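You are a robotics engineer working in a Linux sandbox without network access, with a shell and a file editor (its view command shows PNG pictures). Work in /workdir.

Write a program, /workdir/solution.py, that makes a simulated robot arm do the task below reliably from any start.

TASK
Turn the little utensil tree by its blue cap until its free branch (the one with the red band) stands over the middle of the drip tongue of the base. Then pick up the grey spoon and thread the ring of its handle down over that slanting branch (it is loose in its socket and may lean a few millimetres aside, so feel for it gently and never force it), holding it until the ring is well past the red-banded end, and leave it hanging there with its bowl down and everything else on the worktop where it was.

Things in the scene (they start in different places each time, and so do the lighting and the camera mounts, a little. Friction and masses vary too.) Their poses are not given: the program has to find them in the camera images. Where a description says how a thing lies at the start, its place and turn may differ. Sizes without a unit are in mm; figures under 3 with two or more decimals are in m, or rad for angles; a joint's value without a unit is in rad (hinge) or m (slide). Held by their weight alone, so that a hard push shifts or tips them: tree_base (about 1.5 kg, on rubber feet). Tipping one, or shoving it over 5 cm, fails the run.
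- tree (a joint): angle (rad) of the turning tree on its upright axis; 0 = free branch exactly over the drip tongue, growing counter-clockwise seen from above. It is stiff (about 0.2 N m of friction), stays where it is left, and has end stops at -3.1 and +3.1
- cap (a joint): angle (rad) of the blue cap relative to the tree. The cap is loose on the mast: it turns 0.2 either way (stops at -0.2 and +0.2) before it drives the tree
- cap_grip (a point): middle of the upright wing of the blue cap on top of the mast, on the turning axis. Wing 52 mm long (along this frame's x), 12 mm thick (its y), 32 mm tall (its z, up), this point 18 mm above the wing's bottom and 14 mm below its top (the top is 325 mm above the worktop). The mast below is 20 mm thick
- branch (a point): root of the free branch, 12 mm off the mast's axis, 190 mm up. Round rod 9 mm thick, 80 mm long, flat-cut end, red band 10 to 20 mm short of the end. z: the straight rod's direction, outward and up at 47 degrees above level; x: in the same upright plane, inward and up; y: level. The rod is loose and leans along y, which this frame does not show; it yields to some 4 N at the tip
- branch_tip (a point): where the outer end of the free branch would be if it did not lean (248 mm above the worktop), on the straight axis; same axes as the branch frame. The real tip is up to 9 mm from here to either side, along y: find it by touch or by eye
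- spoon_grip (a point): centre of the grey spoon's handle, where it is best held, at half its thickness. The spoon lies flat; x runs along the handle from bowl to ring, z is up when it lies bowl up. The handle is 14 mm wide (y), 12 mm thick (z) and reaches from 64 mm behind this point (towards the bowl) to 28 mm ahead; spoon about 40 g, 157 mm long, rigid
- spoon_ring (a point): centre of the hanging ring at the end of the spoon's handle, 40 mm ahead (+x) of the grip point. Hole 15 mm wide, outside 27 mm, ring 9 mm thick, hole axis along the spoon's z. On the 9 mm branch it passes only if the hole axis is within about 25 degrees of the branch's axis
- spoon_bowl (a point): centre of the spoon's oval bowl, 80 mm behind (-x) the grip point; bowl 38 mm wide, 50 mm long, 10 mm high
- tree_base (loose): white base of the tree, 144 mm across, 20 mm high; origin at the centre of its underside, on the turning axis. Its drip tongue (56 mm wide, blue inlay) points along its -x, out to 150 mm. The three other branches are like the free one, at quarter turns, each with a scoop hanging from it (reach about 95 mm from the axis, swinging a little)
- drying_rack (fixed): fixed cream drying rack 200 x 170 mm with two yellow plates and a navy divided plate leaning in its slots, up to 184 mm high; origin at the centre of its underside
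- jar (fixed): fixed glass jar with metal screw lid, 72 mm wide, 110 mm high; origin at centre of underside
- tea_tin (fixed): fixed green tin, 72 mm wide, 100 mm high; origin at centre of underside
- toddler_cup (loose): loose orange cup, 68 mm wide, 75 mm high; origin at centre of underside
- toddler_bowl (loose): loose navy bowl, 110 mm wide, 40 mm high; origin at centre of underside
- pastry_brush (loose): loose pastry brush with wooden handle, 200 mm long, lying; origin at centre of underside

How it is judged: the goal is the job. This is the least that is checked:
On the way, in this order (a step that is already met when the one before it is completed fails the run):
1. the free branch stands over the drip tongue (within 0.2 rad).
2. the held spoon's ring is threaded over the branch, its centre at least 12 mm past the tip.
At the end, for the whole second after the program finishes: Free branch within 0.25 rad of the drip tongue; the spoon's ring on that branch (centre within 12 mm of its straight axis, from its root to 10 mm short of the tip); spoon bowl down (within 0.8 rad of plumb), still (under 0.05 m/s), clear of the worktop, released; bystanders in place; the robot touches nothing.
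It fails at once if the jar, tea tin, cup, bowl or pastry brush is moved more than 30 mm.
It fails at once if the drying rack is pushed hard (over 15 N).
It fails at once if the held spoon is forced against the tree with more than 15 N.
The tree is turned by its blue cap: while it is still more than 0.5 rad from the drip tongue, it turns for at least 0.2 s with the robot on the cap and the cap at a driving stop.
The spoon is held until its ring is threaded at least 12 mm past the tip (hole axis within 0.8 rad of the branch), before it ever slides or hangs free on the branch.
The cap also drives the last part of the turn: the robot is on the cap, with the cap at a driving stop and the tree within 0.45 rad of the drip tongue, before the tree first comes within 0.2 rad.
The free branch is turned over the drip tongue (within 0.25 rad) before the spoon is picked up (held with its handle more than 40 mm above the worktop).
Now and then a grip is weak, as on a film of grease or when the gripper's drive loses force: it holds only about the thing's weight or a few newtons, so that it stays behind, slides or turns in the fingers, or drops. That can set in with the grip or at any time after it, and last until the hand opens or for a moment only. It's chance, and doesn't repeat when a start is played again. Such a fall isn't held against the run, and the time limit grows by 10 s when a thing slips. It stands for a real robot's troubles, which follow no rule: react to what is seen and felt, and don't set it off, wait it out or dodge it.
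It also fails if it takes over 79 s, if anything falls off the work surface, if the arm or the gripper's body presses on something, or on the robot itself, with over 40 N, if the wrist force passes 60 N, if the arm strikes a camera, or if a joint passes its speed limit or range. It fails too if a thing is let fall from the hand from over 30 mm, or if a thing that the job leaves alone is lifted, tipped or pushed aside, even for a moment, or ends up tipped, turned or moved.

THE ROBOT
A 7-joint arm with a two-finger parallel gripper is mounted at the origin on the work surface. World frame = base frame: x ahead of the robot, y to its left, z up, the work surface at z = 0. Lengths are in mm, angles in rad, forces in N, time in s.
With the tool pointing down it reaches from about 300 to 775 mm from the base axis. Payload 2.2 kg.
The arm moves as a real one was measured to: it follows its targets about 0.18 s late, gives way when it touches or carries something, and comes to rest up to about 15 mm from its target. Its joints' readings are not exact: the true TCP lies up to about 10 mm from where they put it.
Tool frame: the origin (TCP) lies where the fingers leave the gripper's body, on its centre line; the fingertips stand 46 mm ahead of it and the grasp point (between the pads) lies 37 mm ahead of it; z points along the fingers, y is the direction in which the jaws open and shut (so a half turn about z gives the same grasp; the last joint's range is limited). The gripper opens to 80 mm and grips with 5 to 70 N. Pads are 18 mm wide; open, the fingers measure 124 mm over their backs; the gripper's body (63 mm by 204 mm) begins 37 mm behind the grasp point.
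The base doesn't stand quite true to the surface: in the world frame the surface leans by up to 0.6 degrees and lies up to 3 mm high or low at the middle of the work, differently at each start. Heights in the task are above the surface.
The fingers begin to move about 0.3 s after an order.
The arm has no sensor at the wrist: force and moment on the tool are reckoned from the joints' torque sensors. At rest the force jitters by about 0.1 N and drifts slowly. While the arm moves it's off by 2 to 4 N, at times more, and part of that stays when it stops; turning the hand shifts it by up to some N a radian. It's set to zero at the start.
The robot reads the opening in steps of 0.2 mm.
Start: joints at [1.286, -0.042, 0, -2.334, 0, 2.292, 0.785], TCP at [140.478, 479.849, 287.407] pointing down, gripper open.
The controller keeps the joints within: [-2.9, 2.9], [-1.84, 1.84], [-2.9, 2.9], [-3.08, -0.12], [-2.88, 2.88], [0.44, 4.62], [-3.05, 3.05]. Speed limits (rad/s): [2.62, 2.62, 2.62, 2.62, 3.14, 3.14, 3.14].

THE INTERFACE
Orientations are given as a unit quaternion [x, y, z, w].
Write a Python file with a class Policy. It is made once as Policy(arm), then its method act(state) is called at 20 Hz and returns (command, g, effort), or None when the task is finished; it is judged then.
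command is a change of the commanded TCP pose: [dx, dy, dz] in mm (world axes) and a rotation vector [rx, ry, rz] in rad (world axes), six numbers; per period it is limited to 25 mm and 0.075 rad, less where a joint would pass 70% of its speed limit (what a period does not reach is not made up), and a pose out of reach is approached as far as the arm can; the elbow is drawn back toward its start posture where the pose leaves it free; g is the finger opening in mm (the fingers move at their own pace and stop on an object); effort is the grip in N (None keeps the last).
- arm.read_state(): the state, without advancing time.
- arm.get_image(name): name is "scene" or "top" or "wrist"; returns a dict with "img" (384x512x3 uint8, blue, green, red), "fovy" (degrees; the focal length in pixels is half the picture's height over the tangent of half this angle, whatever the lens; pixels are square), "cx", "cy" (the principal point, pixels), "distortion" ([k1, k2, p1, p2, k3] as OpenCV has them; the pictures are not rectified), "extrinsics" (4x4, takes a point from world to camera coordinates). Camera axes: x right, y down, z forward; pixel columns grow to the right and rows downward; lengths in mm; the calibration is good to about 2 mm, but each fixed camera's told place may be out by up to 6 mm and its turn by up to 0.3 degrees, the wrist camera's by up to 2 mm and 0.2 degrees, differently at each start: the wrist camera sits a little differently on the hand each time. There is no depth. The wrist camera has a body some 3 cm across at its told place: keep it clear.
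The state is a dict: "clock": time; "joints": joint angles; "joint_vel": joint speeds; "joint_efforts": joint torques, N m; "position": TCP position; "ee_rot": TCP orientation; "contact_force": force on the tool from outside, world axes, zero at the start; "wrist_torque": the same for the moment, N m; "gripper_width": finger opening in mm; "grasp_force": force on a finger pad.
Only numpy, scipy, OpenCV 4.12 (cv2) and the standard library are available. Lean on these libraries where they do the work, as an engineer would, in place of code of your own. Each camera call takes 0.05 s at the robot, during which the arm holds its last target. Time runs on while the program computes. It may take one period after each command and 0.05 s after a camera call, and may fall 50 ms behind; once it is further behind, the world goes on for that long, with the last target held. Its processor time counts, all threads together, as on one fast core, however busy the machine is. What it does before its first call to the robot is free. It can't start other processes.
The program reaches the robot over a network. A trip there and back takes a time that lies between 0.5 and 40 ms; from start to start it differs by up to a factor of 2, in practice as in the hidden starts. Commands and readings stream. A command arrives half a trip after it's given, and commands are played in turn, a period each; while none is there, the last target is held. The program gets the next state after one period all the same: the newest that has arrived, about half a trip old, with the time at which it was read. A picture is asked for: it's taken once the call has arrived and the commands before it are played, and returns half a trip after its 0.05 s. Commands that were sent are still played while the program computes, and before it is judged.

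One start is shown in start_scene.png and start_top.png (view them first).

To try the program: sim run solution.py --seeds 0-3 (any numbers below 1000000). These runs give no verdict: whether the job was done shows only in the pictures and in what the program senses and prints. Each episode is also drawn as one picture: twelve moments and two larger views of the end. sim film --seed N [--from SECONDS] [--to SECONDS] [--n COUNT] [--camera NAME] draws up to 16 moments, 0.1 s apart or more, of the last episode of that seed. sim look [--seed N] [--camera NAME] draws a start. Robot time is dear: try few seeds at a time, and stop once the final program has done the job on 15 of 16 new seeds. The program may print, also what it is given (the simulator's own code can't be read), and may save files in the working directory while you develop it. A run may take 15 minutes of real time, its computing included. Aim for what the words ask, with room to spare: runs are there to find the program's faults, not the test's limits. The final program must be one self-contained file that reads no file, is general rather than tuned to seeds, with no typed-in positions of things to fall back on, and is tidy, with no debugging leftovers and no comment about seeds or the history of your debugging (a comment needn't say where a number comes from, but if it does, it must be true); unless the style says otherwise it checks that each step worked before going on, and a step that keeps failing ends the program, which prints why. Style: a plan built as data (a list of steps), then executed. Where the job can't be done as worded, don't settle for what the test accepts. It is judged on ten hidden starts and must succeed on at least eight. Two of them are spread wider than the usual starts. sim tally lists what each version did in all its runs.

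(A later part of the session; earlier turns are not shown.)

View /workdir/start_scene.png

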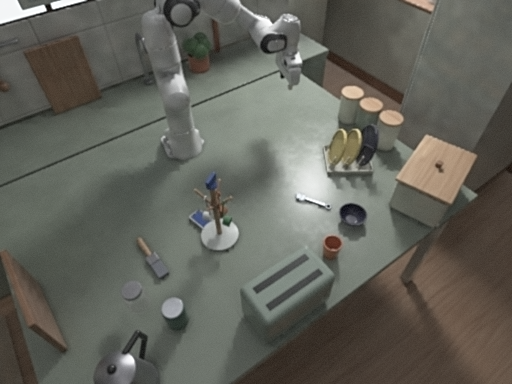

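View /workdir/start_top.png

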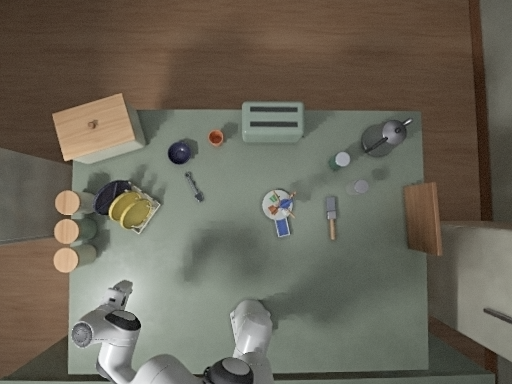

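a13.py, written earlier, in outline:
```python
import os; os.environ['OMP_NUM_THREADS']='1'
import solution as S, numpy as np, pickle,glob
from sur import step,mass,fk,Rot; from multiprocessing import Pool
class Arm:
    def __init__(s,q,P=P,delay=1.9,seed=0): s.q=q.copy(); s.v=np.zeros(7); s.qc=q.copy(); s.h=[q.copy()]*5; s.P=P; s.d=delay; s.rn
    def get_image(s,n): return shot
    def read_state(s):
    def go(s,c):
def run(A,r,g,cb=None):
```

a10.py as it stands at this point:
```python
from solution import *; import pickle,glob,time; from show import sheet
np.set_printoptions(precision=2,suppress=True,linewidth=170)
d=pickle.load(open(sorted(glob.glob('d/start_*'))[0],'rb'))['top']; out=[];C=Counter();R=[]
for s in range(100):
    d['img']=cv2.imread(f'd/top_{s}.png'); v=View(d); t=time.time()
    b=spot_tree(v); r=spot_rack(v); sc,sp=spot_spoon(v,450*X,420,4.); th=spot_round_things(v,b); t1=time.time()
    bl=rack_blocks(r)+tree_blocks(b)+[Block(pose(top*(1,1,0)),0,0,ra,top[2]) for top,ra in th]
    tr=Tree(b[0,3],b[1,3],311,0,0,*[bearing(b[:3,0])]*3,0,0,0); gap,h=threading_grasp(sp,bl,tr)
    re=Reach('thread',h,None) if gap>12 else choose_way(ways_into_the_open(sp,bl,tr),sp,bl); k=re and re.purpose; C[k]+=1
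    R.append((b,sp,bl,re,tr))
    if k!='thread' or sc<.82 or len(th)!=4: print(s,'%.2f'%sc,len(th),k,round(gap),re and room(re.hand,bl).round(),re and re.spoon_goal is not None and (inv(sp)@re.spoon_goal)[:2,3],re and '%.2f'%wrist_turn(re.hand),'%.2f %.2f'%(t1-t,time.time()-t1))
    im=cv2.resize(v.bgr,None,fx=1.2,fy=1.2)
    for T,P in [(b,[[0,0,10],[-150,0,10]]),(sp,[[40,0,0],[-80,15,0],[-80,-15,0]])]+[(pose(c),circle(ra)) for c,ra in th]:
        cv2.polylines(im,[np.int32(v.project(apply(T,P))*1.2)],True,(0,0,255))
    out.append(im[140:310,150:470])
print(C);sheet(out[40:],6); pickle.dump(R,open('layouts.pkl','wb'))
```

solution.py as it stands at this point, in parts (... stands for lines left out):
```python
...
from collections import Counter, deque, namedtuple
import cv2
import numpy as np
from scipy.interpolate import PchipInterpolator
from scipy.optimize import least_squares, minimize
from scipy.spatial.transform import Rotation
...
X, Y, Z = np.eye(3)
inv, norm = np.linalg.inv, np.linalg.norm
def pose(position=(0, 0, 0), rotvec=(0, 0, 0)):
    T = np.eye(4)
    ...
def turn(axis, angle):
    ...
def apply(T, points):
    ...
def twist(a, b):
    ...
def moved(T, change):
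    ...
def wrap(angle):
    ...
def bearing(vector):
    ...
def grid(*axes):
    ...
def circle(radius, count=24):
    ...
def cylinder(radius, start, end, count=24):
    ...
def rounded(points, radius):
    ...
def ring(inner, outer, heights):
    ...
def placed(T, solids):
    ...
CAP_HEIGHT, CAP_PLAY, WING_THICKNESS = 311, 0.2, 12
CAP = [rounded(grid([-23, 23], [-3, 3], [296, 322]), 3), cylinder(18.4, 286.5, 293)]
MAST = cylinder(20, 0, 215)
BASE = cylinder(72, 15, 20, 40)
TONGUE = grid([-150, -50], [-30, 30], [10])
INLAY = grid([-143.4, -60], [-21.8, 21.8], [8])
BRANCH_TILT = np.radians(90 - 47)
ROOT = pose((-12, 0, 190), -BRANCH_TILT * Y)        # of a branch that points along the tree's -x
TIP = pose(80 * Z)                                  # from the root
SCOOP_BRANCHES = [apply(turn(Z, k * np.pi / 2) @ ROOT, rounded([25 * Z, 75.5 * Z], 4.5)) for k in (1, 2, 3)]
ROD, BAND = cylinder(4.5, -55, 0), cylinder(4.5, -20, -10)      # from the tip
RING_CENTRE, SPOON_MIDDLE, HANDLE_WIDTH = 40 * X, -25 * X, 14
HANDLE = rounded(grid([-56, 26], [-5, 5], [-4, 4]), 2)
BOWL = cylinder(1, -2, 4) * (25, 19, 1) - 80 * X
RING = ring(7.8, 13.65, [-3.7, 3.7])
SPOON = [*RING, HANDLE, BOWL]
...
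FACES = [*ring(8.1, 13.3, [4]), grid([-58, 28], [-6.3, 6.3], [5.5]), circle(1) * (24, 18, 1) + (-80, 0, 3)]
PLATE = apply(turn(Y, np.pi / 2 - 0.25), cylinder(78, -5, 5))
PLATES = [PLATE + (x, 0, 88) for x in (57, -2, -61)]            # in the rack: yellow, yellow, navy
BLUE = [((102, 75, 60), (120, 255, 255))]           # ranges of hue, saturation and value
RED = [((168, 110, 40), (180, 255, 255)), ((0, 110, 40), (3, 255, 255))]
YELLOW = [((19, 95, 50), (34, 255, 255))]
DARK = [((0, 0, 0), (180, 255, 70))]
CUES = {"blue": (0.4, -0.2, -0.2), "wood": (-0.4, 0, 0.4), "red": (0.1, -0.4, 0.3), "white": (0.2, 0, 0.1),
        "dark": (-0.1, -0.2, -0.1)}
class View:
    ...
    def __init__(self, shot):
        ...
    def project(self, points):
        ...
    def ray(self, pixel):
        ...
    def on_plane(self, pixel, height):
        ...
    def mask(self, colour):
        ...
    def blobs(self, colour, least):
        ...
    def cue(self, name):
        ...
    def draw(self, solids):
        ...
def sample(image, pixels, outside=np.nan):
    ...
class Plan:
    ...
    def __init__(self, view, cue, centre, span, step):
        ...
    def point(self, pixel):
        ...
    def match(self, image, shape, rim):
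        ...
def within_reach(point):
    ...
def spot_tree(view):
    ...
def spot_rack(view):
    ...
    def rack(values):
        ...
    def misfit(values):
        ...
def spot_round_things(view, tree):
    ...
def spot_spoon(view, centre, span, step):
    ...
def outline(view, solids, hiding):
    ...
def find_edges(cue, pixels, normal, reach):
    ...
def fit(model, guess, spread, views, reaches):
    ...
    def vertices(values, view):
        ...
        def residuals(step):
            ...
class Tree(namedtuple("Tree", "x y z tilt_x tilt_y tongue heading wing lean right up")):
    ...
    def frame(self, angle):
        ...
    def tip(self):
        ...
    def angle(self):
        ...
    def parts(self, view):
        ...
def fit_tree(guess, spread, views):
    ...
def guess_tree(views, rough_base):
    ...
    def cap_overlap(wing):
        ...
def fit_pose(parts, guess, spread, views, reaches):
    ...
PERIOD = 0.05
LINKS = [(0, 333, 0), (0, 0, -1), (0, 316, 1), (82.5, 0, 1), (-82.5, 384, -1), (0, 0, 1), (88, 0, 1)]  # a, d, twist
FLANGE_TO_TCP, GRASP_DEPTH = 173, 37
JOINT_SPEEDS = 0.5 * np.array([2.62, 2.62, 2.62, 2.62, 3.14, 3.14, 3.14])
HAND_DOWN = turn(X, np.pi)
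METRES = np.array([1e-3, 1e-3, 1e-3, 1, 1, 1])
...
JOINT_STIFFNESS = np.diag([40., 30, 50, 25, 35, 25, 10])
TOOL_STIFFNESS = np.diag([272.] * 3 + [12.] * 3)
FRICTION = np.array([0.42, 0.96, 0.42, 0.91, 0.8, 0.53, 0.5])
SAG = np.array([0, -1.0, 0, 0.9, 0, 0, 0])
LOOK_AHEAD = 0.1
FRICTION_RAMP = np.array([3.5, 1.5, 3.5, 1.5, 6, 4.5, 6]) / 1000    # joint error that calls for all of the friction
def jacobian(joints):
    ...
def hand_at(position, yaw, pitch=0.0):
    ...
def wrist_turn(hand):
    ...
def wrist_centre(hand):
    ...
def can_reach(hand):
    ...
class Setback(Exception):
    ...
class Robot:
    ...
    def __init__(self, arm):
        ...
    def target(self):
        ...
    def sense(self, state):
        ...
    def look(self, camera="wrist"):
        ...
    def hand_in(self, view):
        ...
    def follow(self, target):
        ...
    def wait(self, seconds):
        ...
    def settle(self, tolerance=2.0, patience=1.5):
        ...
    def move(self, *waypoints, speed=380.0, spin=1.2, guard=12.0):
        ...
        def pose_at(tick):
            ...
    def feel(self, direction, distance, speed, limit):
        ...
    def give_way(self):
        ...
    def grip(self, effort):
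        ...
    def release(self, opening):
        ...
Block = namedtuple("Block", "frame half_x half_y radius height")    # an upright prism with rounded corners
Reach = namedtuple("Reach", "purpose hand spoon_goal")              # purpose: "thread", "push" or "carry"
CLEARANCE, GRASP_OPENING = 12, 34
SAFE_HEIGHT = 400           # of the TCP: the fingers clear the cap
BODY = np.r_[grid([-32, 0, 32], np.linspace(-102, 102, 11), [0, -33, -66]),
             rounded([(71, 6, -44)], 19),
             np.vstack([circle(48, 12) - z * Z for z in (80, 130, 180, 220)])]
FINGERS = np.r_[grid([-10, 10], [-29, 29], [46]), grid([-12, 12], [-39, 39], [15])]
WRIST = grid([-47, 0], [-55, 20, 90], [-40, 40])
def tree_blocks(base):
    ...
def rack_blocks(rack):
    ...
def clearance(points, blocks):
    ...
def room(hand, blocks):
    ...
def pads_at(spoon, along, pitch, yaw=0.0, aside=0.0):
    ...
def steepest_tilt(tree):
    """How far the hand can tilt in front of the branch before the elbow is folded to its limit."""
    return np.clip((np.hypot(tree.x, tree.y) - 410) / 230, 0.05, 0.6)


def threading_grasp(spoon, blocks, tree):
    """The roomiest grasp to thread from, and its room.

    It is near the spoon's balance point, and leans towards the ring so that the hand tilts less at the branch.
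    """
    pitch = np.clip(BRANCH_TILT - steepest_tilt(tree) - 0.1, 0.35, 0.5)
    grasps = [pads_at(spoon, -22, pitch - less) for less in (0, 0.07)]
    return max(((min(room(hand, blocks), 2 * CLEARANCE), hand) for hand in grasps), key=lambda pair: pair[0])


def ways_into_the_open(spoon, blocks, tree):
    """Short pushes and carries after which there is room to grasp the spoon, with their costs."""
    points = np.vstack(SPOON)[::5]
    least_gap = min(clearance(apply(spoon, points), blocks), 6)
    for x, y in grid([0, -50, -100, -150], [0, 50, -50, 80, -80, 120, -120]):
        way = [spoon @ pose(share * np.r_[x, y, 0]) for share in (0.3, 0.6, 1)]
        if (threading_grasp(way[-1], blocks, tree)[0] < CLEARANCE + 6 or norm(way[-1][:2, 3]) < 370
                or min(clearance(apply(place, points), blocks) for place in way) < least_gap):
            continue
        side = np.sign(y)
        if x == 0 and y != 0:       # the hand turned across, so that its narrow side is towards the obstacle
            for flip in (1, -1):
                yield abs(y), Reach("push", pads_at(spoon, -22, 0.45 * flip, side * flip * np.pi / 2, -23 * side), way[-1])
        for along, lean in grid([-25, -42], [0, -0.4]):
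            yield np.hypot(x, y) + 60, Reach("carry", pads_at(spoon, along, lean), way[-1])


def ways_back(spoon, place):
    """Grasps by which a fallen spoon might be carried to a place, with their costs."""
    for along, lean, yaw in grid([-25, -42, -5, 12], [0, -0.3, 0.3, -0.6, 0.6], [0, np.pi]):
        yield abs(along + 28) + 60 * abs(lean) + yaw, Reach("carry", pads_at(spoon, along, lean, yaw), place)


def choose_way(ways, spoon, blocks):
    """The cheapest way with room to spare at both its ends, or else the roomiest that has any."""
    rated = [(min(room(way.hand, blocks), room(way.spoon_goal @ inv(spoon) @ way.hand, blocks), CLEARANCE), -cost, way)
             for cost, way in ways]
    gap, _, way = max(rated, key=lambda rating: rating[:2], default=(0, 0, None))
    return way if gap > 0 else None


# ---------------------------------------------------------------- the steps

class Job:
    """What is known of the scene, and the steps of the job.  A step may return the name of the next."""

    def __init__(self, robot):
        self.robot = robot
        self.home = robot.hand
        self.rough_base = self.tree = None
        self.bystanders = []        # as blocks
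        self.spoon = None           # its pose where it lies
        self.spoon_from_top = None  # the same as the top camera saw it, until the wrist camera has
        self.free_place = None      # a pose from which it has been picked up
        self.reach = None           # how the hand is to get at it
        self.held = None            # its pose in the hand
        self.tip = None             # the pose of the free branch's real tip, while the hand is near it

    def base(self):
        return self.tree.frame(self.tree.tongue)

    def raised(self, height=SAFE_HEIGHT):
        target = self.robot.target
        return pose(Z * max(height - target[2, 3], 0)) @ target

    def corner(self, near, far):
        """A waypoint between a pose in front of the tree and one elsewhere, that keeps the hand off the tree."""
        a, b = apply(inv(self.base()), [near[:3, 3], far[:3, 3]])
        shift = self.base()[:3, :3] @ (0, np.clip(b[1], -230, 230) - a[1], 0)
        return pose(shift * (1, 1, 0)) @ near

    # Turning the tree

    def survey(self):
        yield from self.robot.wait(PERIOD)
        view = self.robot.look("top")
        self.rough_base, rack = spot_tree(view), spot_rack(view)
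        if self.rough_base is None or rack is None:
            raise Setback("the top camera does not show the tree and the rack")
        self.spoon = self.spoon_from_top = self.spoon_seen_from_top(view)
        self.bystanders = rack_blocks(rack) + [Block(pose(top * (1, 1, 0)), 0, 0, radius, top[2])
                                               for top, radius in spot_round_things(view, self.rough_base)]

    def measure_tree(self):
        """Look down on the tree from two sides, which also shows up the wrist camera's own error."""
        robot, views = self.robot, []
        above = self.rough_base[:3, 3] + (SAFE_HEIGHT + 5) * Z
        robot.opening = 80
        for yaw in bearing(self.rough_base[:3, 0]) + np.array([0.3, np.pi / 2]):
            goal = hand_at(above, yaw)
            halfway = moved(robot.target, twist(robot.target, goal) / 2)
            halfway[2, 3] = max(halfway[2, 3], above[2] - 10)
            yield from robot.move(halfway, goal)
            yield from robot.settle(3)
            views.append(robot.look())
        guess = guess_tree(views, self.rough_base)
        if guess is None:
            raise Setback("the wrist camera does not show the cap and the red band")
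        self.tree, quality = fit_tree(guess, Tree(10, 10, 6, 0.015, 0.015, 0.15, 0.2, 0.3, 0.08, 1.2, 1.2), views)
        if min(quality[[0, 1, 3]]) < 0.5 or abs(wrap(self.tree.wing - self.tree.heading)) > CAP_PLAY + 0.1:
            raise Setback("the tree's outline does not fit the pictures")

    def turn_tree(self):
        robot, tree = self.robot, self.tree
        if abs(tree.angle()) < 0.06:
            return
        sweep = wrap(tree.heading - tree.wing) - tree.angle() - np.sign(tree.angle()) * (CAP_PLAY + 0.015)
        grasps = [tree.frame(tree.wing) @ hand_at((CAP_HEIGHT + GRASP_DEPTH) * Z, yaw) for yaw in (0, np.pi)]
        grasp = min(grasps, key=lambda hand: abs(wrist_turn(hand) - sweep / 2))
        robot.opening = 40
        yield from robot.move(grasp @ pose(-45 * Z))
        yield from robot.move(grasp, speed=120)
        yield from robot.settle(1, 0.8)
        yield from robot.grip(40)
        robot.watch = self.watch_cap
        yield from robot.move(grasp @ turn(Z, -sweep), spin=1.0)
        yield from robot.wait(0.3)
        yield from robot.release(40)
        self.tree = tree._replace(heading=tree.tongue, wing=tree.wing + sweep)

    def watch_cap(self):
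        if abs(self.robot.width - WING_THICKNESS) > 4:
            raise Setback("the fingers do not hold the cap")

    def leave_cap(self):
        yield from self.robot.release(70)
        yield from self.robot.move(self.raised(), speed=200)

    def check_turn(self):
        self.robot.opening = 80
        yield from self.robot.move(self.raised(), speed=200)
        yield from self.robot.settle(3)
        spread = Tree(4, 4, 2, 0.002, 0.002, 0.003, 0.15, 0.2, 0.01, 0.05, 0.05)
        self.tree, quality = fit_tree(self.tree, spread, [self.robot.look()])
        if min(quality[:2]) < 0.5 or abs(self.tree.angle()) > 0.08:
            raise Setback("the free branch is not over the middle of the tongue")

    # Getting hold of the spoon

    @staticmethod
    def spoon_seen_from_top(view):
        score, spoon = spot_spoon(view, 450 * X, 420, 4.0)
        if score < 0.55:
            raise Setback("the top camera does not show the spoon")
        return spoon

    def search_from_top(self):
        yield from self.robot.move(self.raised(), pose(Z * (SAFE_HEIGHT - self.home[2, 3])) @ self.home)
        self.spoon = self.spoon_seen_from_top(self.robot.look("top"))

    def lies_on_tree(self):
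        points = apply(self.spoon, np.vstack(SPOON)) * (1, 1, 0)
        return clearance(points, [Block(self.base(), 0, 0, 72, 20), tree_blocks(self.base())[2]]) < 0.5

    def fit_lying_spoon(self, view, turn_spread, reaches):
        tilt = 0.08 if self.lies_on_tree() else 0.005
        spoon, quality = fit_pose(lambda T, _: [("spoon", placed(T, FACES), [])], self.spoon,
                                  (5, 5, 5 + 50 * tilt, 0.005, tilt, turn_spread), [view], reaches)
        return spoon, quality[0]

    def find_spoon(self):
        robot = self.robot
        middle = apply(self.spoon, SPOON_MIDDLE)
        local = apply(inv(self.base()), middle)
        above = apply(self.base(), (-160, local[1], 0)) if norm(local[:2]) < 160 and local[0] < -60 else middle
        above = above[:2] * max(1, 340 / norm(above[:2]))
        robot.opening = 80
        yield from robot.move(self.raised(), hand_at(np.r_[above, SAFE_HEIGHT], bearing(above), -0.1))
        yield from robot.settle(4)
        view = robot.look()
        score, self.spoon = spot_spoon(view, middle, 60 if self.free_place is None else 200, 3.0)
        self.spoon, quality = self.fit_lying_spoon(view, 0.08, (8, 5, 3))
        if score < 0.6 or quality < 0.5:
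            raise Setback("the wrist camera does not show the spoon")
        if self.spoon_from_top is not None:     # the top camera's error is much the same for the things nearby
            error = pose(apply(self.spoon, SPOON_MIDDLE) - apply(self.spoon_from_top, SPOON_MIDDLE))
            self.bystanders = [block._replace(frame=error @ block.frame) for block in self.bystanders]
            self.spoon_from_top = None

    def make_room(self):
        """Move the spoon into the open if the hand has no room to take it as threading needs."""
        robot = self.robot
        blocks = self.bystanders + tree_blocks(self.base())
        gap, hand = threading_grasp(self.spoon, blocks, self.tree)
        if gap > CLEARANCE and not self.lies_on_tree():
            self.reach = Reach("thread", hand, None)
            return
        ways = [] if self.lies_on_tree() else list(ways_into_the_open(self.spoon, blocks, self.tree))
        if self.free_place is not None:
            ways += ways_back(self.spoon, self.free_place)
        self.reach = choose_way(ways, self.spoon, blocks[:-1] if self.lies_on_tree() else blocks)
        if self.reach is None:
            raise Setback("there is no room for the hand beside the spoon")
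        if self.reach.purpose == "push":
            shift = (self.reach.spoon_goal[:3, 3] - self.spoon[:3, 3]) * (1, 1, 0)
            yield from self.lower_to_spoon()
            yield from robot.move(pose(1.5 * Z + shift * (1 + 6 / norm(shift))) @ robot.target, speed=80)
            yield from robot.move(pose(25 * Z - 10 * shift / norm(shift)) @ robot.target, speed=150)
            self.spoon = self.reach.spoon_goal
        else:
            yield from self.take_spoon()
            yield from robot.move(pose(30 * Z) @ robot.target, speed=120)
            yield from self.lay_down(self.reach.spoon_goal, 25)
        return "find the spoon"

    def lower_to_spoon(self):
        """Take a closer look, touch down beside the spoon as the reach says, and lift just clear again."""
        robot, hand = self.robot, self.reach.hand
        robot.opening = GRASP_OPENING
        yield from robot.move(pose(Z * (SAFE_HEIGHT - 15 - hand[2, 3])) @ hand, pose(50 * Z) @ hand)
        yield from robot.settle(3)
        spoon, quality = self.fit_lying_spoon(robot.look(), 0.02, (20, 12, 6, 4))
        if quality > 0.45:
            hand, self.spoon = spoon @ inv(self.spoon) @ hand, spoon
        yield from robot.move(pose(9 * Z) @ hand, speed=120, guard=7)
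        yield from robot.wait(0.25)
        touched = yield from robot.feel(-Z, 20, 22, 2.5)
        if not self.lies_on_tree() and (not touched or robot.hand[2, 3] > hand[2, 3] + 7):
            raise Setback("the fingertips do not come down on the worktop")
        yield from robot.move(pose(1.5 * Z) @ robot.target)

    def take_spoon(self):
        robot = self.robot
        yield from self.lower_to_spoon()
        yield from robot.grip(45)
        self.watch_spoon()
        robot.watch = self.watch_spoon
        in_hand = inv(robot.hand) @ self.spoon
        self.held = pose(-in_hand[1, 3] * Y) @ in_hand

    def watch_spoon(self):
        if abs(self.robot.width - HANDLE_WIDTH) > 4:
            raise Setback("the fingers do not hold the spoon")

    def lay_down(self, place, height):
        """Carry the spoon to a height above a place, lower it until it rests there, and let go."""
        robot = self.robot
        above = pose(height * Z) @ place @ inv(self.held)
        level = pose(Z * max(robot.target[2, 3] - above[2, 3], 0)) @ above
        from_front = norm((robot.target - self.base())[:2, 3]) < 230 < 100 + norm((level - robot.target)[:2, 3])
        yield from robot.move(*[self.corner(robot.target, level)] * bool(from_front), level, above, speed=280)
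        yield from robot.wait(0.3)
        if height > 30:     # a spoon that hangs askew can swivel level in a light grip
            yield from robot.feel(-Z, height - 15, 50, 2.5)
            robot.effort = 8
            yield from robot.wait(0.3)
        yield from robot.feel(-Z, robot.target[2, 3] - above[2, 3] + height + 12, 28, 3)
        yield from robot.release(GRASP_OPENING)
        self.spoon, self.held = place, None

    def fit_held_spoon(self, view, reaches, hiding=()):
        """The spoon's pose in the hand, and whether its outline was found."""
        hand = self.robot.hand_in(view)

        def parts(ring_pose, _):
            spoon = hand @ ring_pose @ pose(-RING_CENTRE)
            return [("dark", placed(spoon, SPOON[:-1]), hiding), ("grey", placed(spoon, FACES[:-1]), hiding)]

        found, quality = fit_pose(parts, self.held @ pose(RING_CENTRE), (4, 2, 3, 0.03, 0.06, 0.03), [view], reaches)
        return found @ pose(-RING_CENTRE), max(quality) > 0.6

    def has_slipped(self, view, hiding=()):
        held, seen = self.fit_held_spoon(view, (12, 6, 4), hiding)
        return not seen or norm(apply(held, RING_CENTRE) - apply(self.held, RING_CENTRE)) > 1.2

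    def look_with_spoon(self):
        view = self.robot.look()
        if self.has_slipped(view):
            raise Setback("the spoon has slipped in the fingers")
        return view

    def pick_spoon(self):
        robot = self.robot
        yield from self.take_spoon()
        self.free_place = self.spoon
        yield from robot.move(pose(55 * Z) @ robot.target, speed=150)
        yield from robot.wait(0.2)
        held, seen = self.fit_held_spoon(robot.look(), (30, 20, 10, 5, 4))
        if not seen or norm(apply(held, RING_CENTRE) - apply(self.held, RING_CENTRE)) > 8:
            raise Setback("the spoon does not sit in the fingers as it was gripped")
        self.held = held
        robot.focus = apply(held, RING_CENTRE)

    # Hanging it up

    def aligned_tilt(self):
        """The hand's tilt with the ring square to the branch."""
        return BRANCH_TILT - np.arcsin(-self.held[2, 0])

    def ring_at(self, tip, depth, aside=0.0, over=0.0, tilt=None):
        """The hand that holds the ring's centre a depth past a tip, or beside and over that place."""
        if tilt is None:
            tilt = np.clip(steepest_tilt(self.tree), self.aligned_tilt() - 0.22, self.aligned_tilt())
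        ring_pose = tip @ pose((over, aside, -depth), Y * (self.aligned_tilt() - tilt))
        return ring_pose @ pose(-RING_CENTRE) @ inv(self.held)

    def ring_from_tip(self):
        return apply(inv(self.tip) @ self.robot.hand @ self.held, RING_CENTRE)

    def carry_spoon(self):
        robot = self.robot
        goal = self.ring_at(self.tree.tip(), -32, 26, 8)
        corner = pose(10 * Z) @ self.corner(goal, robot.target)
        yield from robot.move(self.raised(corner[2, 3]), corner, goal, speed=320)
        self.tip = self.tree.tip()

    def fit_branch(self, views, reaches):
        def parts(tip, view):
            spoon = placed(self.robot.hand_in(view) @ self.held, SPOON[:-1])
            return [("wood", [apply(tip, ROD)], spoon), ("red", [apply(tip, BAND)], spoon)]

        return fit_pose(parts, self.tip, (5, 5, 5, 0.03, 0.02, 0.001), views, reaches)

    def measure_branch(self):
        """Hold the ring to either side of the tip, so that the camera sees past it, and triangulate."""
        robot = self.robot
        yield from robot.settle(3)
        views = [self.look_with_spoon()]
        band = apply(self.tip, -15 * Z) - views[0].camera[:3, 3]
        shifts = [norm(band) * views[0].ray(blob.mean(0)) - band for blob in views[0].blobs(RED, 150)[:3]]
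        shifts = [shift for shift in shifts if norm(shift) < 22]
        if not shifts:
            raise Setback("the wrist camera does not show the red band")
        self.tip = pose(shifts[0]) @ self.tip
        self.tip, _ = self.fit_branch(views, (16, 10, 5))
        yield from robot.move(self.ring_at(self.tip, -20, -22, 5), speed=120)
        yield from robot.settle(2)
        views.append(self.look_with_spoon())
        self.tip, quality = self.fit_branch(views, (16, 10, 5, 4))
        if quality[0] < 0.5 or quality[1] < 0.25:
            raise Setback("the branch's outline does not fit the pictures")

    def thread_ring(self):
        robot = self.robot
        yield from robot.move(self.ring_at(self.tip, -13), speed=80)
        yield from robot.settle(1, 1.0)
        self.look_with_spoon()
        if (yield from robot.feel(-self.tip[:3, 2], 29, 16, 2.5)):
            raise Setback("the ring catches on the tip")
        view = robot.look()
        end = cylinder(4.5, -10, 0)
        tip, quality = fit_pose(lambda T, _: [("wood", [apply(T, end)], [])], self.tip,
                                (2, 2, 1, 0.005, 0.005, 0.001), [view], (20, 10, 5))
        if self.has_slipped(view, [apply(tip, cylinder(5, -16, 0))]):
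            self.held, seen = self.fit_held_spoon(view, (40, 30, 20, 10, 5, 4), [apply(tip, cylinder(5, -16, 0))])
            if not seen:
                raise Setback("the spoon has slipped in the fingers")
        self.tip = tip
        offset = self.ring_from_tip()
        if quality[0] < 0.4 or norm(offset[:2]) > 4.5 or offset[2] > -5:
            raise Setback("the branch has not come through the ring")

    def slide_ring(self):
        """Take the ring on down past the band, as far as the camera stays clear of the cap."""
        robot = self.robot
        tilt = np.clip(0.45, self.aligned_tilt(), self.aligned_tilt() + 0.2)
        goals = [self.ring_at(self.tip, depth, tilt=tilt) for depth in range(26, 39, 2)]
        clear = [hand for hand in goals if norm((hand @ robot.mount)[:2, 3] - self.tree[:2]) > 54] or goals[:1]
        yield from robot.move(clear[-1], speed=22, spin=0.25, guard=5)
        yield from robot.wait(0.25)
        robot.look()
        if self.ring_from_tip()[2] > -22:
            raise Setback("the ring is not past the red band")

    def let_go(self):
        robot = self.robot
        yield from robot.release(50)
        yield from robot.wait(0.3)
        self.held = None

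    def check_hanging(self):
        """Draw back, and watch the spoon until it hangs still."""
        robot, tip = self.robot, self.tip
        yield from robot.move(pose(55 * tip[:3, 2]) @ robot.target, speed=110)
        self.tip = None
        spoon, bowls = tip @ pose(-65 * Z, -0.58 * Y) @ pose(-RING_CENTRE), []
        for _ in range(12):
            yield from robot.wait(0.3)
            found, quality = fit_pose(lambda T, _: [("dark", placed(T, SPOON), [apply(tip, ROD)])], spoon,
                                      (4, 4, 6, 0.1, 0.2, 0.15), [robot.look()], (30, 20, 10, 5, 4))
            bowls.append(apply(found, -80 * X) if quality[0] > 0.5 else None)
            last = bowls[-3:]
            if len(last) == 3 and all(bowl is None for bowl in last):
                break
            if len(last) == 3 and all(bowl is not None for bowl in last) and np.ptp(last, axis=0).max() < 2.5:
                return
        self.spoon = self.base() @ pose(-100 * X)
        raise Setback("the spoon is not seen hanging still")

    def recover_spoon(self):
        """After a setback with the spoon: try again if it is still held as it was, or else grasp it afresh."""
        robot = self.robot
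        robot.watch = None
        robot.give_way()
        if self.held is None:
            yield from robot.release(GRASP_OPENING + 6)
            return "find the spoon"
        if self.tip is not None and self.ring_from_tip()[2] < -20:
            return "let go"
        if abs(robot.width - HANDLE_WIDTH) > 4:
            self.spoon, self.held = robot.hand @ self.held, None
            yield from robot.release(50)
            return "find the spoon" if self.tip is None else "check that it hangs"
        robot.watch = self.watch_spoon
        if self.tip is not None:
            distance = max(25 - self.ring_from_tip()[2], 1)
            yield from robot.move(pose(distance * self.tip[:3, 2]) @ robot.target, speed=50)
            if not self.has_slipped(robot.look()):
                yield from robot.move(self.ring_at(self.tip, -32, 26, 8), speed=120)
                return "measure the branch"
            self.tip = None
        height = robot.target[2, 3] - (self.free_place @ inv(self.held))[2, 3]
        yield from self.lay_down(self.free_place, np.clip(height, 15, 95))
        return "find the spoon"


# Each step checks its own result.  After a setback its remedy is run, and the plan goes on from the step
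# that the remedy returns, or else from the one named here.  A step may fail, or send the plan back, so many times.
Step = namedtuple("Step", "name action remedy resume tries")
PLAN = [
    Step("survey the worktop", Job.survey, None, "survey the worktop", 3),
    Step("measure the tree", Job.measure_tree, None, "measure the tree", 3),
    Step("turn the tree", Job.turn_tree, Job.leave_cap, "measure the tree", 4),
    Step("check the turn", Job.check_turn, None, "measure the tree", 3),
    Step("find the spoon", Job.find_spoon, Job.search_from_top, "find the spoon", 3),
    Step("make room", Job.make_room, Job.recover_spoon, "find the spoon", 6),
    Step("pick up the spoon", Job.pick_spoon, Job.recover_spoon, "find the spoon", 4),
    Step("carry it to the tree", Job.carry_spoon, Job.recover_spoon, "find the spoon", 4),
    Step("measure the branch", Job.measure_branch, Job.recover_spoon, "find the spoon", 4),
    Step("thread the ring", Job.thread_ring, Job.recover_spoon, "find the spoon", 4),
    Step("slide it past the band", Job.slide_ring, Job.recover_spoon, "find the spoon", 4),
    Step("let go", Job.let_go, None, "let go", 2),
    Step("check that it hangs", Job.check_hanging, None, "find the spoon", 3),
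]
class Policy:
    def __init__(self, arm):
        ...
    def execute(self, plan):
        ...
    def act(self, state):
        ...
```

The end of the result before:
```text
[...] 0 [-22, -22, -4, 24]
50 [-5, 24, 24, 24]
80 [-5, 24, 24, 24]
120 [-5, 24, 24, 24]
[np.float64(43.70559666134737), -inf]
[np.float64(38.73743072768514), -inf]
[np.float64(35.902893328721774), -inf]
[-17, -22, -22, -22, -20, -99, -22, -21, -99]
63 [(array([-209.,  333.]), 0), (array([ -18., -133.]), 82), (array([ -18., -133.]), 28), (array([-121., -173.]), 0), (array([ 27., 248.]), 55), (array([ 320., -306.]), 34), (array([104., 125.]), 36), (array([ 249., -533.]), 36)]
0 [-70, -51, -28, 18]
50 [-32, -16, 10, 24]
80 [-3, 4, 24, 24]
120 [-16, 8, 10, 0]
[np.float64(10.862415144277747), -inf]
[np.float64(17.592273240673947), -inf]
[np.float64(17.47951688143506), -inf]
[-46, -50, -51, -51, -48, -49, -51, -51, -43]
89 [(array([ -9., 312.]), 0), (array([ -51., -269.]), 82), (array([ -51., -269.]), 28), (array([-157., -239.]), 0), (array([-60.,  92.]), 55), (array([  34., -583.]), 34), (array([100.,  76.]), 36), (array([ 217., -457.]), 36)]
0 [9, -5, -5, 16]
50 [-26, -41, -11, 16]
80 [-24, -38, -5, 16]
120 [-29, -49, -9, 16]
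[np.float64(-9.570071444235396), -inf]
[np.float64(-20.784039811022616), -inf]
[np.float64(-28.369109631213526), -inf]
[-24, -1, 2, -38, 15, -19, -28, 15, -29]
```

```bash
cd /workdir; python3 - <<'E'
s=open('solution.py').read()
a=s.index("def ways_into_the_open"); b=s.index("def ways_back")
s=s[:a]+'''def carrying_grasps(spoon):
    return [pads_at(spoon, along, lean) for along, lean in grid([-25, -42, 0], [0, -0.4])]


def ways_into_the_open(spoon, blocks, tree):
    """Short pushes and carries that leave more room to grasp the spoon, with their costs."""
    points = np.vstack(SPOON)[::5]
    least_gap = min(clearance(apply(spoon, points), blocks), 6)
    for x, y in grid([0, -50, -100, -150], [0, 50, -50, 80, -80, 120, -120])[1:]:
        way = [spoon @ pose(share * np.r_[x, y, 0]) for share in (0.3, 0.6, 1)]
        goal, side = way[-1], np.sign(y)
        if norm(goal[:2, 3]) < 370 or min(clearance(apply(place, points), blocks) for place in way) < least_gap:
            continue
        in_the_open = threading_grasp(goal, blocks, tree)[0] > CLEARANCE + 6
        if in_the_open:
            for hand in carrying_grasps(spoon):
                yield np.hypot(x, y) + 60, Reach("carry", hand, goal)
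        if x == 0 and (in_the_open or max(room(hand, blocks) for hand in carrying_grasps(goal)) > CLEARANCE):
            for lean in (0.45, -0.45, 0.6, -0.6):   # the hand turned across, its narrow side to the obstacle
                hand = pads_at(spoon, -22, lean, side * np.sign(lean) * np.pi / 2, -23 * side)
                yield abs(y) + abs(lean) + 300 * (not in_the_open), Reach("push", hand, goal)


'''+s[b:]
open('solution.py','w').write(s)
E
OMP_NUM_THREADS=1 python3 a10.py | grep -E "^(32|63|89|18|Co)|None [-0-9]"
cat > a15.py <<'E'
from a13 import *; from solution import *
R=pickle.load(open('layouts.pkl','rb')); np.set_printoptions(precision=2,suppress=True,linewidth=170)
def tr_(n):
    b,sp,bl,re,tr=R[n%100]
    if n>=100:
        k=(430 if n%2 else 760)/np.hypot(tr.x,tr.y); tr=tr._replace(x=tr.x*k,y=tr.y*k)
    A=Arm(np.array([1.286,-.042,0,-2.334,0,2.292,.785])); r=Robot(A); j=Job(r); j.tree=tr; Q=[]; E=[]
    def go(*w,**k):
        run(A,r,r.move(*w,**k),lambda:Q.append(A.qc)); run(A,r,r.wait(.6),lambda:Q.append(A.qc)); E.append(norm(twist(r.hand,r.target)[:3]))
    m=apply(sp,SPOON_MIDDLE); go(hand_at(np.r_[m[:2],400],bearing(m),-.1))
    if re.spoon_goal is not None:
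        go(pose(Z*(385-re.hand[2,3]))@re.hand,re.hand); go(re.spoon_goal@inv(sp)@re.hand); sp=re.spoon_goal; go(j.raised(),hand_at(np.r_[m[:2],400],bearing(m),-.1))
    h=threading_grasp(sp,bl,tr)[1]; go(pose(Z*(385-h[2,3]))@h,h); j.held=inv(h)@sp; m1=np.min(np.minimum(np.array(Q)-LO,HI-np.array(Q)),0); Q.clear()
    cl=[]; run(A,r,j.carry_spoon(),lambda:(Q.append(A.qc),cl.append(clearance(np.r_[apply(r.hand,np.r_[BODY,FINGERS]),apply(r.hand@j.held,np.vstack(SPOON)[::9])],[Block(j.base(),0,0,72,255),Block(j.base(),0,0,28,326)]+bl[:4]))))
    go(j.ring_at(j.tip,-20,-22,5),speed=120); go(j.ring_at(j.tip,-13),speed=80); go(j.ring_at(j.tip,16),speed=16)
    T=j.tip; L=[]; r.look=lambda:0
    run(A,r,j.slide_ring(),lambda:(Q.append(A.qc),L.append(norm(j.ring_from_tip()[:2])))); d=j.ring_from_tip()[2]; cr=norm((r.hand@pose((71,6,-44)))[:2,3]-tr[:2]); go(pose(55*T[:3,2])@r.target)
    return n,np.hypot(tr.x,tr.y),m1,np.min(np.minimum(np.array(Q)-LO,HI-np.array(Q)),0),max(E),max(L),d,cr,min(cl),A.t
_i=Robot.__init__
def ini(s,a): _i(s,a); s.mount=pose((71,6,-44)); s.squeeze=0
Robot.__init__=ini
_r=Arm.read_state; Arm.read_state=lambda s:dict(_r(s),grasp_force=0)
if __name__=='__main__':
  for n,rho,m1,m2,e,l,d,cr,cl,t in Pool(4).map(tr_,range(112)):
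    if m1.min()<.25 or m2.min()<.12 or e>4 or l>1.8 or cl<0 or n>=100: print(n,round(rho),m1[3:],m2[3:],'e%.1f lat%.1f d%.0f cam%.0f cl%.0f'%(e,l,d,cr,cl))
E
time python3 a15.py
```

```text
18 0.90 4 push 0 7.0 [  0. -80.] -0.32 0.56 0.06
32 0.85 4 push -22 44.0 [ 0. 50.] -0.40 0.59 0.06
63 0.84 4 None -70 None None None 0.55 0.04
89 0.87 4 carry 9 15.0 [-150.  -50.] 1.23 0.52 0.03
Counter({'thread': 63, 'push': 28, 'carry': 8, None: 1})
multiprocessing.pool.RemoteTraceback: 
"""
Traceback (most recent call last):
  File "/workdir/a15.py", line 11, in tr_
    if re.spoon_goal is not None:
       ^^^^^^^^^^^^^
AttributeError: 'NoneType' object has no attribute 'spoon_goal'
"""

The above exception was the direct cause of the following exception:

Traceback (most recent call last):
  File "/workdir/a15.py", line 24, in <module>
    for n,rho,m1,m2,e,l,d,cr,cl,t in Pool(4).map(tr_,range(112)):
                                     ~~~~~~~~~~~^^^^^^^^^^^^^^^^
AttributeError: 'NoneType' object has no attribute 'spoon_goal'

real	0m16.303s
user	0m57.082s
sys	0m0.052s
```

```bash
cd /workdir; sed -i 's/for hand in carrying_grasps(goal)) > CLEARANCE):/for hand in carrying_grasps(goal)) > 4):/; s/\[0, 50, -50, 80, -80, 120, -120\]/[0, 45, -45, 65, -65, 85, -85, 120, -120]/' solution.py; OMP_NUM_THREADS=1 python3 a10.py | grep -E "^(32|63|89|18|Co)|None [-0-9]"; sed -i 's/    if n>=100:$/    if re is None: re=Reach("thread",None,None)\n    if n>=100:/' a15.py; python3 a15.py
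```

```text
18 0.90 4 push 0 7.0 [  0. -85.] -0.32 0.58 0.08
32 0.85 4 push -22 44.0 [ 0. 45.] -0.40 0.56 0.08
63 0.84 4 None -70 None None None 0.57 0.05
89 0.87 4 carry 9 15.0 [ -0. -65.] 1.23 0.57 0.05
Counter({'thread': 63, 'push': 28, 'carry': 8, None: 1})
0 632 [0.65 2.68 1.05 2.13] [0.45 2.3  1.29 1.25] e2.9 lat2.8 d-38 cam59 cl21
2 651 [0.62 2.62 1.12 2.  ] [0.54 2.17 1.36 1.2 ] e2.7 lat2.6 d-38 cam60 cl19
6 526 [0.73 1.93 1.06 1.62] [0.1  2.25 1.29 1.34] e2.7 lat1.7 d-38 cam59 cl20
8 586 [0.63 2.57 1.16 1.34] [0.25 1.94 1.39 1.48] e2.6 lat2.4 d-38 cam63 cl22
10 685 [0.67 2.8  0.98 2.25] [0.64 2.31 1.22 1.31] e3.2 lat1.9 d-38 cam60 cl21
12 612 [0.75 1.92 1.19 1.43] [0.47 1.99 1.41 0.93] e2.4 lat1.9 d-38 cam60 cl20
15 621 [0.6  2.73 1.01 2.22] [0.41 2.24 1.25 1.22] e3.2 lat2.6 d-38 cam59 cl23
17 568 [0.68 2.47 1.18 1.64] [0.24 1.99 1.41 1.47] e2.0 lat3.5 d-39 cam59 cl24
19 482 [0.65 2.79 1.09 2.2 ] [0.08 1.82 1.32 0.83] e2.8 lat1.2 d-38 cam60 cl21
23 685 [0.71 2.64 0.92 1.97] [0.7  2.16 1.16 1.08] e2.8 lat1.8 d-38 cam59 cl20
24 643 [0.67 1.79 1.09 1.59] [0.45 2.41 1.33 1.36] e3.0 lat2.1 d-38 cam60 cl22
30 519 [0.67 2.4  1.24 1.5 ] [0.06 1.95 1.48 1.55] e2.1 lat1.3 d-38 cam60 cl26
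34 461 [0.66 2.71 0.97 2.18] [-0.09  2.53  1.19  1.35] e2.7 lat1.7 d-38 cam56 cl24
36 676 [0.72 2.02 0.99 1.65] [0.61 2.25 1.22 1.25] e3.0 lat2.3 d-38 cam59 cl23
37 579 [0.54 2.18 1.13 1.96] [0.26 2.19 1.37 1.56] e2.7 lat3.1 d-39 cam59 cl23
40 622 [0.58 2.28 1.31 1.34] [0.43 2.14 1.55 1.2 ] e1.7 lat2.3 d-38 cam59 cl21
43 543 [0.55 2.73 1.12 2.16] [0.02 1.85 1.36 2.13] e2.6 lat1.1 d-38 cam59 cl29
47 639 [0.57 2.75 1.11 2.18] [0.5  2.12 1.34 1.22] e2.8 lat2.5 d-38 cam60 cl20
49 510 [0.72 2.79 1.06 2.27] [0.03 2.29 1.3  1.3 ] e3.2 lat1.9 d-38 cam63 cl24
50 514 [0.73 2.83 1.   2.26] [-0.01  1.92  1.23  1.77] e3.1 lat1.3 d-38 cam60 cl30
54 555 [0.71 2.64 1.11 1.98] [0.17 1.89 1.35 1.6 ] e2.9 lat3.4 d-39 cam59 cl25
59 630 [0.72 2.58 0.92 1.79] [0.44 2.32 1.17 1.26] e2.9 lat2.7 d-38 cam60 cl24
60 555 [0.71 2.04 1.   0.91] [-0.09  1.97  1.24  2.1 ] e3.0 lat1.2 d-38 cam60 cl27
61 505 [0.67 2.77 1.05 2.23] [0.03 2.41 1.28 1.43] e2.8 lat1.2 d-38 cam60 cl23
63 515 [0.63 2.5  1.2  1.63] [0.1  1.76 1.43 1.07] e2.2 lat0.5 d-38 cam63 cl-40
65 512 [0.56 2.37 1.25 1.51] [0.05 2.29 1.41 1.34] e2.0 lat1.6 d-38 cam60 cl26
68 550 [0.63 2.42 1.31 1.47] [0.15 2.33 1.41 1.43] e2.2 lat2.3 d-38 cam63 cl18
70 585 [0.4  0.72 1.35 1.35] [0.09 1.91 1.6  1.4 ] e2.2 lat1.2 d-38 cam60 cl27
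74 543 [0.73 1.59 1.15 1.66] [0.09 1.85 1.38 1.69] e2.5 lat3.1 d-39 cam59 cl25
75 526 [0.68 2.53 1.22 1.68] [-0.03  1.82  1.45  1.68] e2.6 lat3.1 d-38 cam63 cl15
77 533 [0.56 2.67 1.1  2.14] [0.11 2.35 1.34 1.28] e2.6 lat0.9 d-38 cam60 cl22
78 533 [0.67 2.79 1.13 2.18] [0.11 2.02 1.37 1.58] e2.7 lat1.5 d-38 cam59 cl25
81 535 [0.71 2.75 1.   2.23] [0.12 2.37 1.23 1.37] e3.2 lat1.8 d-38 cam60 cl23
85 628 [0.66 2.37 1.26 1.44] [0.42 2.38 1.49 1.27] e1.8 lat2.5 d-38 cam60 cl23
86 566 [0.71 2.4  1.26 1.49] [0.21 2.32 1.44 1.29] e2.6 lat3.0 d-38 cam60 cl22
90 595 [0.66 1.2  1.28 1.42] [0.3  2.37 1.46 1.32] e2.4 lat2.3 d-38 cam60 cl23
100 760 [0.65 2.68 1.05 2.13] [0.87 2.61 1.29 1.56] e2.9 lat1.3 d-38 cam59 cl19
101 430 [0.6  2.76 0.92 2.18] [-0.14  2.49  1.13  2.01] e2.8 lat1.9 d-36 cam55 cl34
102 760 [0.62 2.62 1.12 2.  ] [0.9  2.45 1.36 1.46] e2.7 lat1.7 d-38 cam59 cl18
103 430 [0.68 2.56 0.84 1.88] [-0.13  2.5   1.05  1.78] e2.4 lat1.6 d-36 cam55 cl33
104 760 [0.6  2.64 1.15 2.04] [0.91 2.35 1.39 1.3 ] e2.4 lat1.6 d-38 cam59 cl21
105 430 [0.6  2.28 0.99 1.85] [-0.08  2.2   1.19  1.1 ] e3.3 lat2.1 d-36 cam55 cl23
106 760 [0.73 1.93 1.06 1.62] [0.86 2.55 1.29 1.65] e2.7 lat0.8 d-38 cam59 cl20
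107 430 [0.73 1.81 0.89 1.75] [-0.19  2.54  1.09  1.41] e2.5 lat2.0 d-36 cam54 cl28
108 760 [0.63 2.57 1.16 1.34] [0.79 2.52 1.39 1.48] e2.4 lat0.6 d-38 cam63 cl23
109 430 [0.6  2.67 0.97 2.11] [-0.15  2.5   1.17  2.13] e3.1 lat1.8 d-38 cam57 cl14
110 760 [0.67 2.8  0.98 2.25] [0.89 2.47 1.22 1.46] e3.2 lat1.1 d-38 cam60 cl20
111 430 [0.73 2.63 1.02 1.75] [-0.2   2.48  1.22  1.41] e2.7 lat1.7 d-38 cam56 cl21
```

```bash
cd /workdir; cat > a16.py <<'E'
from a15 import *
def tr2(a):
    n,phi,s_=a; b,sp,bl,re,tr=R[n]; rng=np.random.default_rng(n); tr=tr._replace(lean=rng.uniform(-.11,.11))
    A=Arm(np.array([.3,.2,0,-2.1,0,2.5,.785])); r=Robot(A); j=Job(r); j.tree=tr; Q=[]
    h=pads_at(sp,s_,phi); j.held=inv(h)@sp; r.focus=apply(j.held,RING_CENTRE)
    run(A,r,j.carry_spoon()); run(A,r,r.settle(3)); Q=[A.qc]
    run(A,r,r.move(j.ring_at(j.tip,-20,-22,5),speed=120));run(A,r,r.settle(2));run(A,r,r.move(j.ring_at(j.tip,-13),speed=80));run(A,r,r.settle(1,1)); L=[]
    run(A,r,r.feel(-j.tip[:3,2],29,16,3),lambda:L.append(j.ring_from_tip())); L=np.array(L); e=norm(L[abs(L[:,2]-3)<4,:2],axis=1).max(); e2=norm(L[L[:,2]<0,:2],axis=1).max(); q6=A.q[5]
    L=[]; r.look=lambda:0; run(A,r,j.slide_ring(),lambda:L.append(norm(j.ring_from_tip()[:2])))
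    return np.hypot(tr.x,tr.y),e,e2,max(L),q6,Q[0][3]+3.08
for phi,s_ in ((.35,-22),(.43,-26),(.5,-30)):
    x=np.array(Pool(4).map(tr2,[(n,phi,s_) for n in range(60)])); print(phi,x.mean(0),np.percentile(x,90,axis=0),x.max(0)); print(x[np.argsort(-x[:,1])[:4]]); print(x[np.argsort(x[:,5])[:4]])
E
python3 a16.py
```

```text
0.35 [603.71   0.67   0.58   1.48   2.93   0.42] [676.93   1.21   0.75   2.53   3.04   0.64] [726.01   2.3    2.26   3.12   3.05   0.78]
[[519.47   2.3    2.18   3.12   3.05   0.14]
 [513.78   2.16   1.97   3.08   2.9    0.15]
 [547.64   1.96   1.91   3.05   3.04   0.21]
 [525.9    1.52   2.26   3.04   3.05   0.16]]
[[510.36   1.25   0.62   1.16   3.05   0.09]
 [519.47   2.3    2.18   3.12   3.05   0.14]
 [460.94   0.33   0.63   1.5    2.66   0.14]
 [513.78   2.16   1.97   3.08   2.9    0.15]]
0.43 [603.71   0.62   0.48   1.68   2.84   0.45] [676.93   0.96   0.69   2.68   2.92   0.68] [726.01   2.16   1.28   3.22   2.94   0.81]
[[513.78   2.16   1.28   2.     2.83   0.19]
 [525.9    1.65   1.28   2.18   2.93   0.2 ]
 [579.08   1.38   0.62   2.68   2.9    0.33]
 [598.71   1.25   0.6    1.88   2.89   0.41]]
[[510.36   0.81   0.62   1.46   2.94   0.12]
 [460.94   0.45   0.58   1.52   2.68   0.13]
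 [519.47   0.85   1.27   2.27   2.94   0.17]
 [513.78   2.16   1.28   2.     2.83   0.19]]
0.5 [603.71   0.53   0.43   1.88   2.76   0.48] [676.93   0.82   0.67   2.88   2.83   0.71] [726.01   1.12   0.97   3.55   2.84   0.84]
[[513.78   1.12   0.88   2.38   2.76   0.22]
 [542.66   0.97   0.66   3.32   2.72   0.32]
 [665.24   0.91   0.58   1.36   2.65   0.67]
 [690.31   0.9    0.61   1.28   2.69   0.75]]
[[460.94   0.31   0.66   1.48   2.71   0.12]
 [510.36   0.68   0.53   2.02   2.84   0.15]
 [519.47   0.82   0.8    2.59   2.84   0.18]
 [513.78   1.12   0.88   2.38   2.76   0.22]]
```

```bash
cd /workdir; python3 - <<'E'
s=open('solution.py').read()
def rep(a,b):
    global s
    assert s.count(a)==1,(s.count(a),a)
    s=s.replace(a,b)
rep('''    It is near the spoon's balance point, and leans towards the ring so that the hand tilts less at the branch.
    """
    pitch = np.clip(BRANCH_TILT - steepest_tilt(tree) - 0.1, 0.35, 0.5)
    grasps = [pads_at(spoon, -22, pitch - less) for less in (0, 0.07)]
''','''    It is near the spoon's balance point, and leans towards the ring so that the hand tilts less at the branch.
    The nearer the tree, the more it leans: that keeps the elbow off its limit and the wrist from straightening.
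    """
    lean = np.interp(np.hypot(tree.x, tree.y), [550, 640], [0.5, 0.36])
    grasps = [pads_at(spoon, -8 - 42 * pitch, pitch) for pitch in (lean, lean - 0.06)]
''')
rep("(np.hypot(tree.x, tree.y) - 410) / 230, 0.05, 0.6)","(np.hypot(tree.x, tree.y) - 420) / 260, 0.03, 0.6)")
rep('''        return pose(shift * (1, 1, 0)) @ near
''','''        position = near[:2, 3] + shift[:2]
        position *= max(1, norm(near[:2, 3]) / norm(position))
        return hand_at(np.r_[position, near[2, 3]], bearing(near[:3, 0]))
''')
rep('''        tilt = np.clip(0.45, self.aligned_tilt(), self.aligned_tilt() + 0.2)
        goals = [self.ring_at(self.tip, depth, tilt=tilt) for depth in range(26, 39, 2)]
        clear = [hand for hand in goals if norm((hand @ robot.mount)[:2, 3] - self.tree[:2]) > 54] or goals[:1]
        yield from robot.move(clear[-1], speed=22, spin=0.25, guard=5)
''','''        tilt = max(0.3, self.aligned_tilt())
        cap = apply(self.tip @ inv(self.tree.tip()) @ self.tree.frame(self.tree.wing), np.vstack(CAP))
        goals = [self.ring_at(self.tip, depth, tilt=tilt) for depth in range(28, 39, 2)]
        clear = [hand for hand in goals if norm(cap - (hand @ robot.mount)[:3, 3], axis=1).min() > 30] or goals[:1]
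        yield from robot.move(clear[-1], speed=18, spin=0.2, guard=5)
''')
rep('''        yield from robot.release(50)
        yield from robot.wait(0.3)
        self.held = None
''','''        clear_of_branch = self.ring_at(self.tip, -20)
        yield from robot.release(50)
        yield from robot.wait(0.3)
        self.held = None
        yield from robot.move(clear_of_branch, speed=110)
''')
rep('''        """Draw back, and watch the spoon until it hangs still."""
        robot, tip = self.robot, self.tip
        yield from robot.move(pose(55 * tip[:3, 2]) @ robot.target, speed=110)
        self.tip = None
''','''        """Watch the spoon until it hangs still."""
        robot, tip, self.tip = self.robot, self.tip, None
''')
rep('''        if self.tip is not None and self.ring_from_tip()[2] < -20:
            return "let go"
        if abs(robot.width - HANDLE_WIDTH) > 4:
            self.spoon, self.held = robot.hand @ self.held, None
            yield from robot.release(50)
            return "find the spoon" if self.tip is None else "check that it hangs"
''','''        lost = abs(robot.width - HANDLE_WIDTH) > 4
        if self.tip is not None and (self.ring_from_tip()[2] < (10 if lost else -20)):
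            return "let go"
        if lost:
            self.spoon, self.held, self.tip = robot.hand @ self.held, None, None
            yield from robot.release(50)
            return "find the spoon"
''')
rep('''Step("let go", Job.let_go, None, "let go", 2)''','''Step("let go", Job.let_go, None, "check that it hangs", 2)''')
open('solution.py','w').write(s)
E
sed -i 's/go(pose(55\*T\[:3,2\])@r.target)/go(j.ring_at(T,-20))/; s/l>1.8/l>2.2/; s/m2.min()<.12/m2.min()<.08/' a15.py; OMP_NUM_THREADS=1 python3 a10.py | grep -E "^(Co)|None [-0-9]"; python3 a15.py
```

```text
63 0.84 4 None -55 None None None 0.61 0.05
Counter({'thread': 60, 'push': 28, 'carry': 11, None: 1})
30 519 [0.67 2.33 1.11 1.54] [0.16 2.35 1.34 1.61] e1.9 lat2.7 d-38 cam49 cl24
34 461 [0.66 2.71 0.89 2.18] [0.05 2.61 1.12 1.51] e2.8 lat1.0 d-38 cam49 cl23
50 514 [0.73 2.83 0.79 2.26] [0.12 2.47 1.04 1.96] e3.1 lat2.8 d-38 cam49 cl27
60 555 [0.71 2.04 0.8  0.91] [0.43 2.3  1.05 2.28] e3.0 lat1.0 d-38 cam50 cl-3
63 515 [0.63 2.42 0.95 1.66] [0.16 2.45 1.19 1.67] e2.1 lat0.7 d-38 cam50 cl-40
78 533 [0.67 2.79 0.95 2.18] [0.2  2.59 1.2  1.85] e2.8 lat2.2 d-38 cam50 cl24
100 760 [0.65 2.68 1.04 2.13] [0.88 2.68 1.28 1.79] e2.9 lat0.8 d-38 cam56 cl13
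101 430 [0.6  2.76 0.93 2.18] [0.   2.62 1.14 2.03] e2.8 lat1.3 d-38 cam50 cl32
102 760 [0.62 2.62 1.11 2.  ] [0.9  2.55 1.35 1.6 ] e2.7 lat0.8 d-38 cam56 cl16
103 430 [0.68 2.55 0.85 1.88] [0.01 2.51 1.06 1.81] e2.4 lat1.2 d-38 cam50 cl33
104 760 [0.6  2.64 1.14 2.04] [0.91 2.46 1.38 1.39] e2.5 lat1.2 d-38 cam56 cl10
105 430 [0.6  2.28 0.99 1.85] [0.04 2.49 1.2  1.22] e3.0 lat1.3 d-38 cam50 cl23
106 760 [0.73 1.93 1.05 1.62] [0.87 2.55 1.28 1.65] e2.7 lat0.6 d-38 cam56 cl17
107 430 [0.73 1.81 0.9  1.75] [-0.03  2.56  1.11  1.47] e2.5 lat1.3 d-38 cam49 cl28
108 760 [0.63 2.56 1.14 1.34] [0.85 2.53 1.36 1.48] e2.5 lat0.6 d-38 cam60 cl21
109 430 [0.6  2.67 0.97 2.11] [-0.01  2.65  1.17  2.15] e3.2 lat1.3 d-36 cam52 cl15
110 760 [0.67 2.8  0.97 2.25] [0.89 2.57 1.21 1.65] e3.2 lat1.0 d-38 cam56 cl17
111 430 [0.73 2.63 1.02 1.75] [-0.04  2.5   1.22  1.48] e2.7 lat1.3 d-36 cam52 cl19
```

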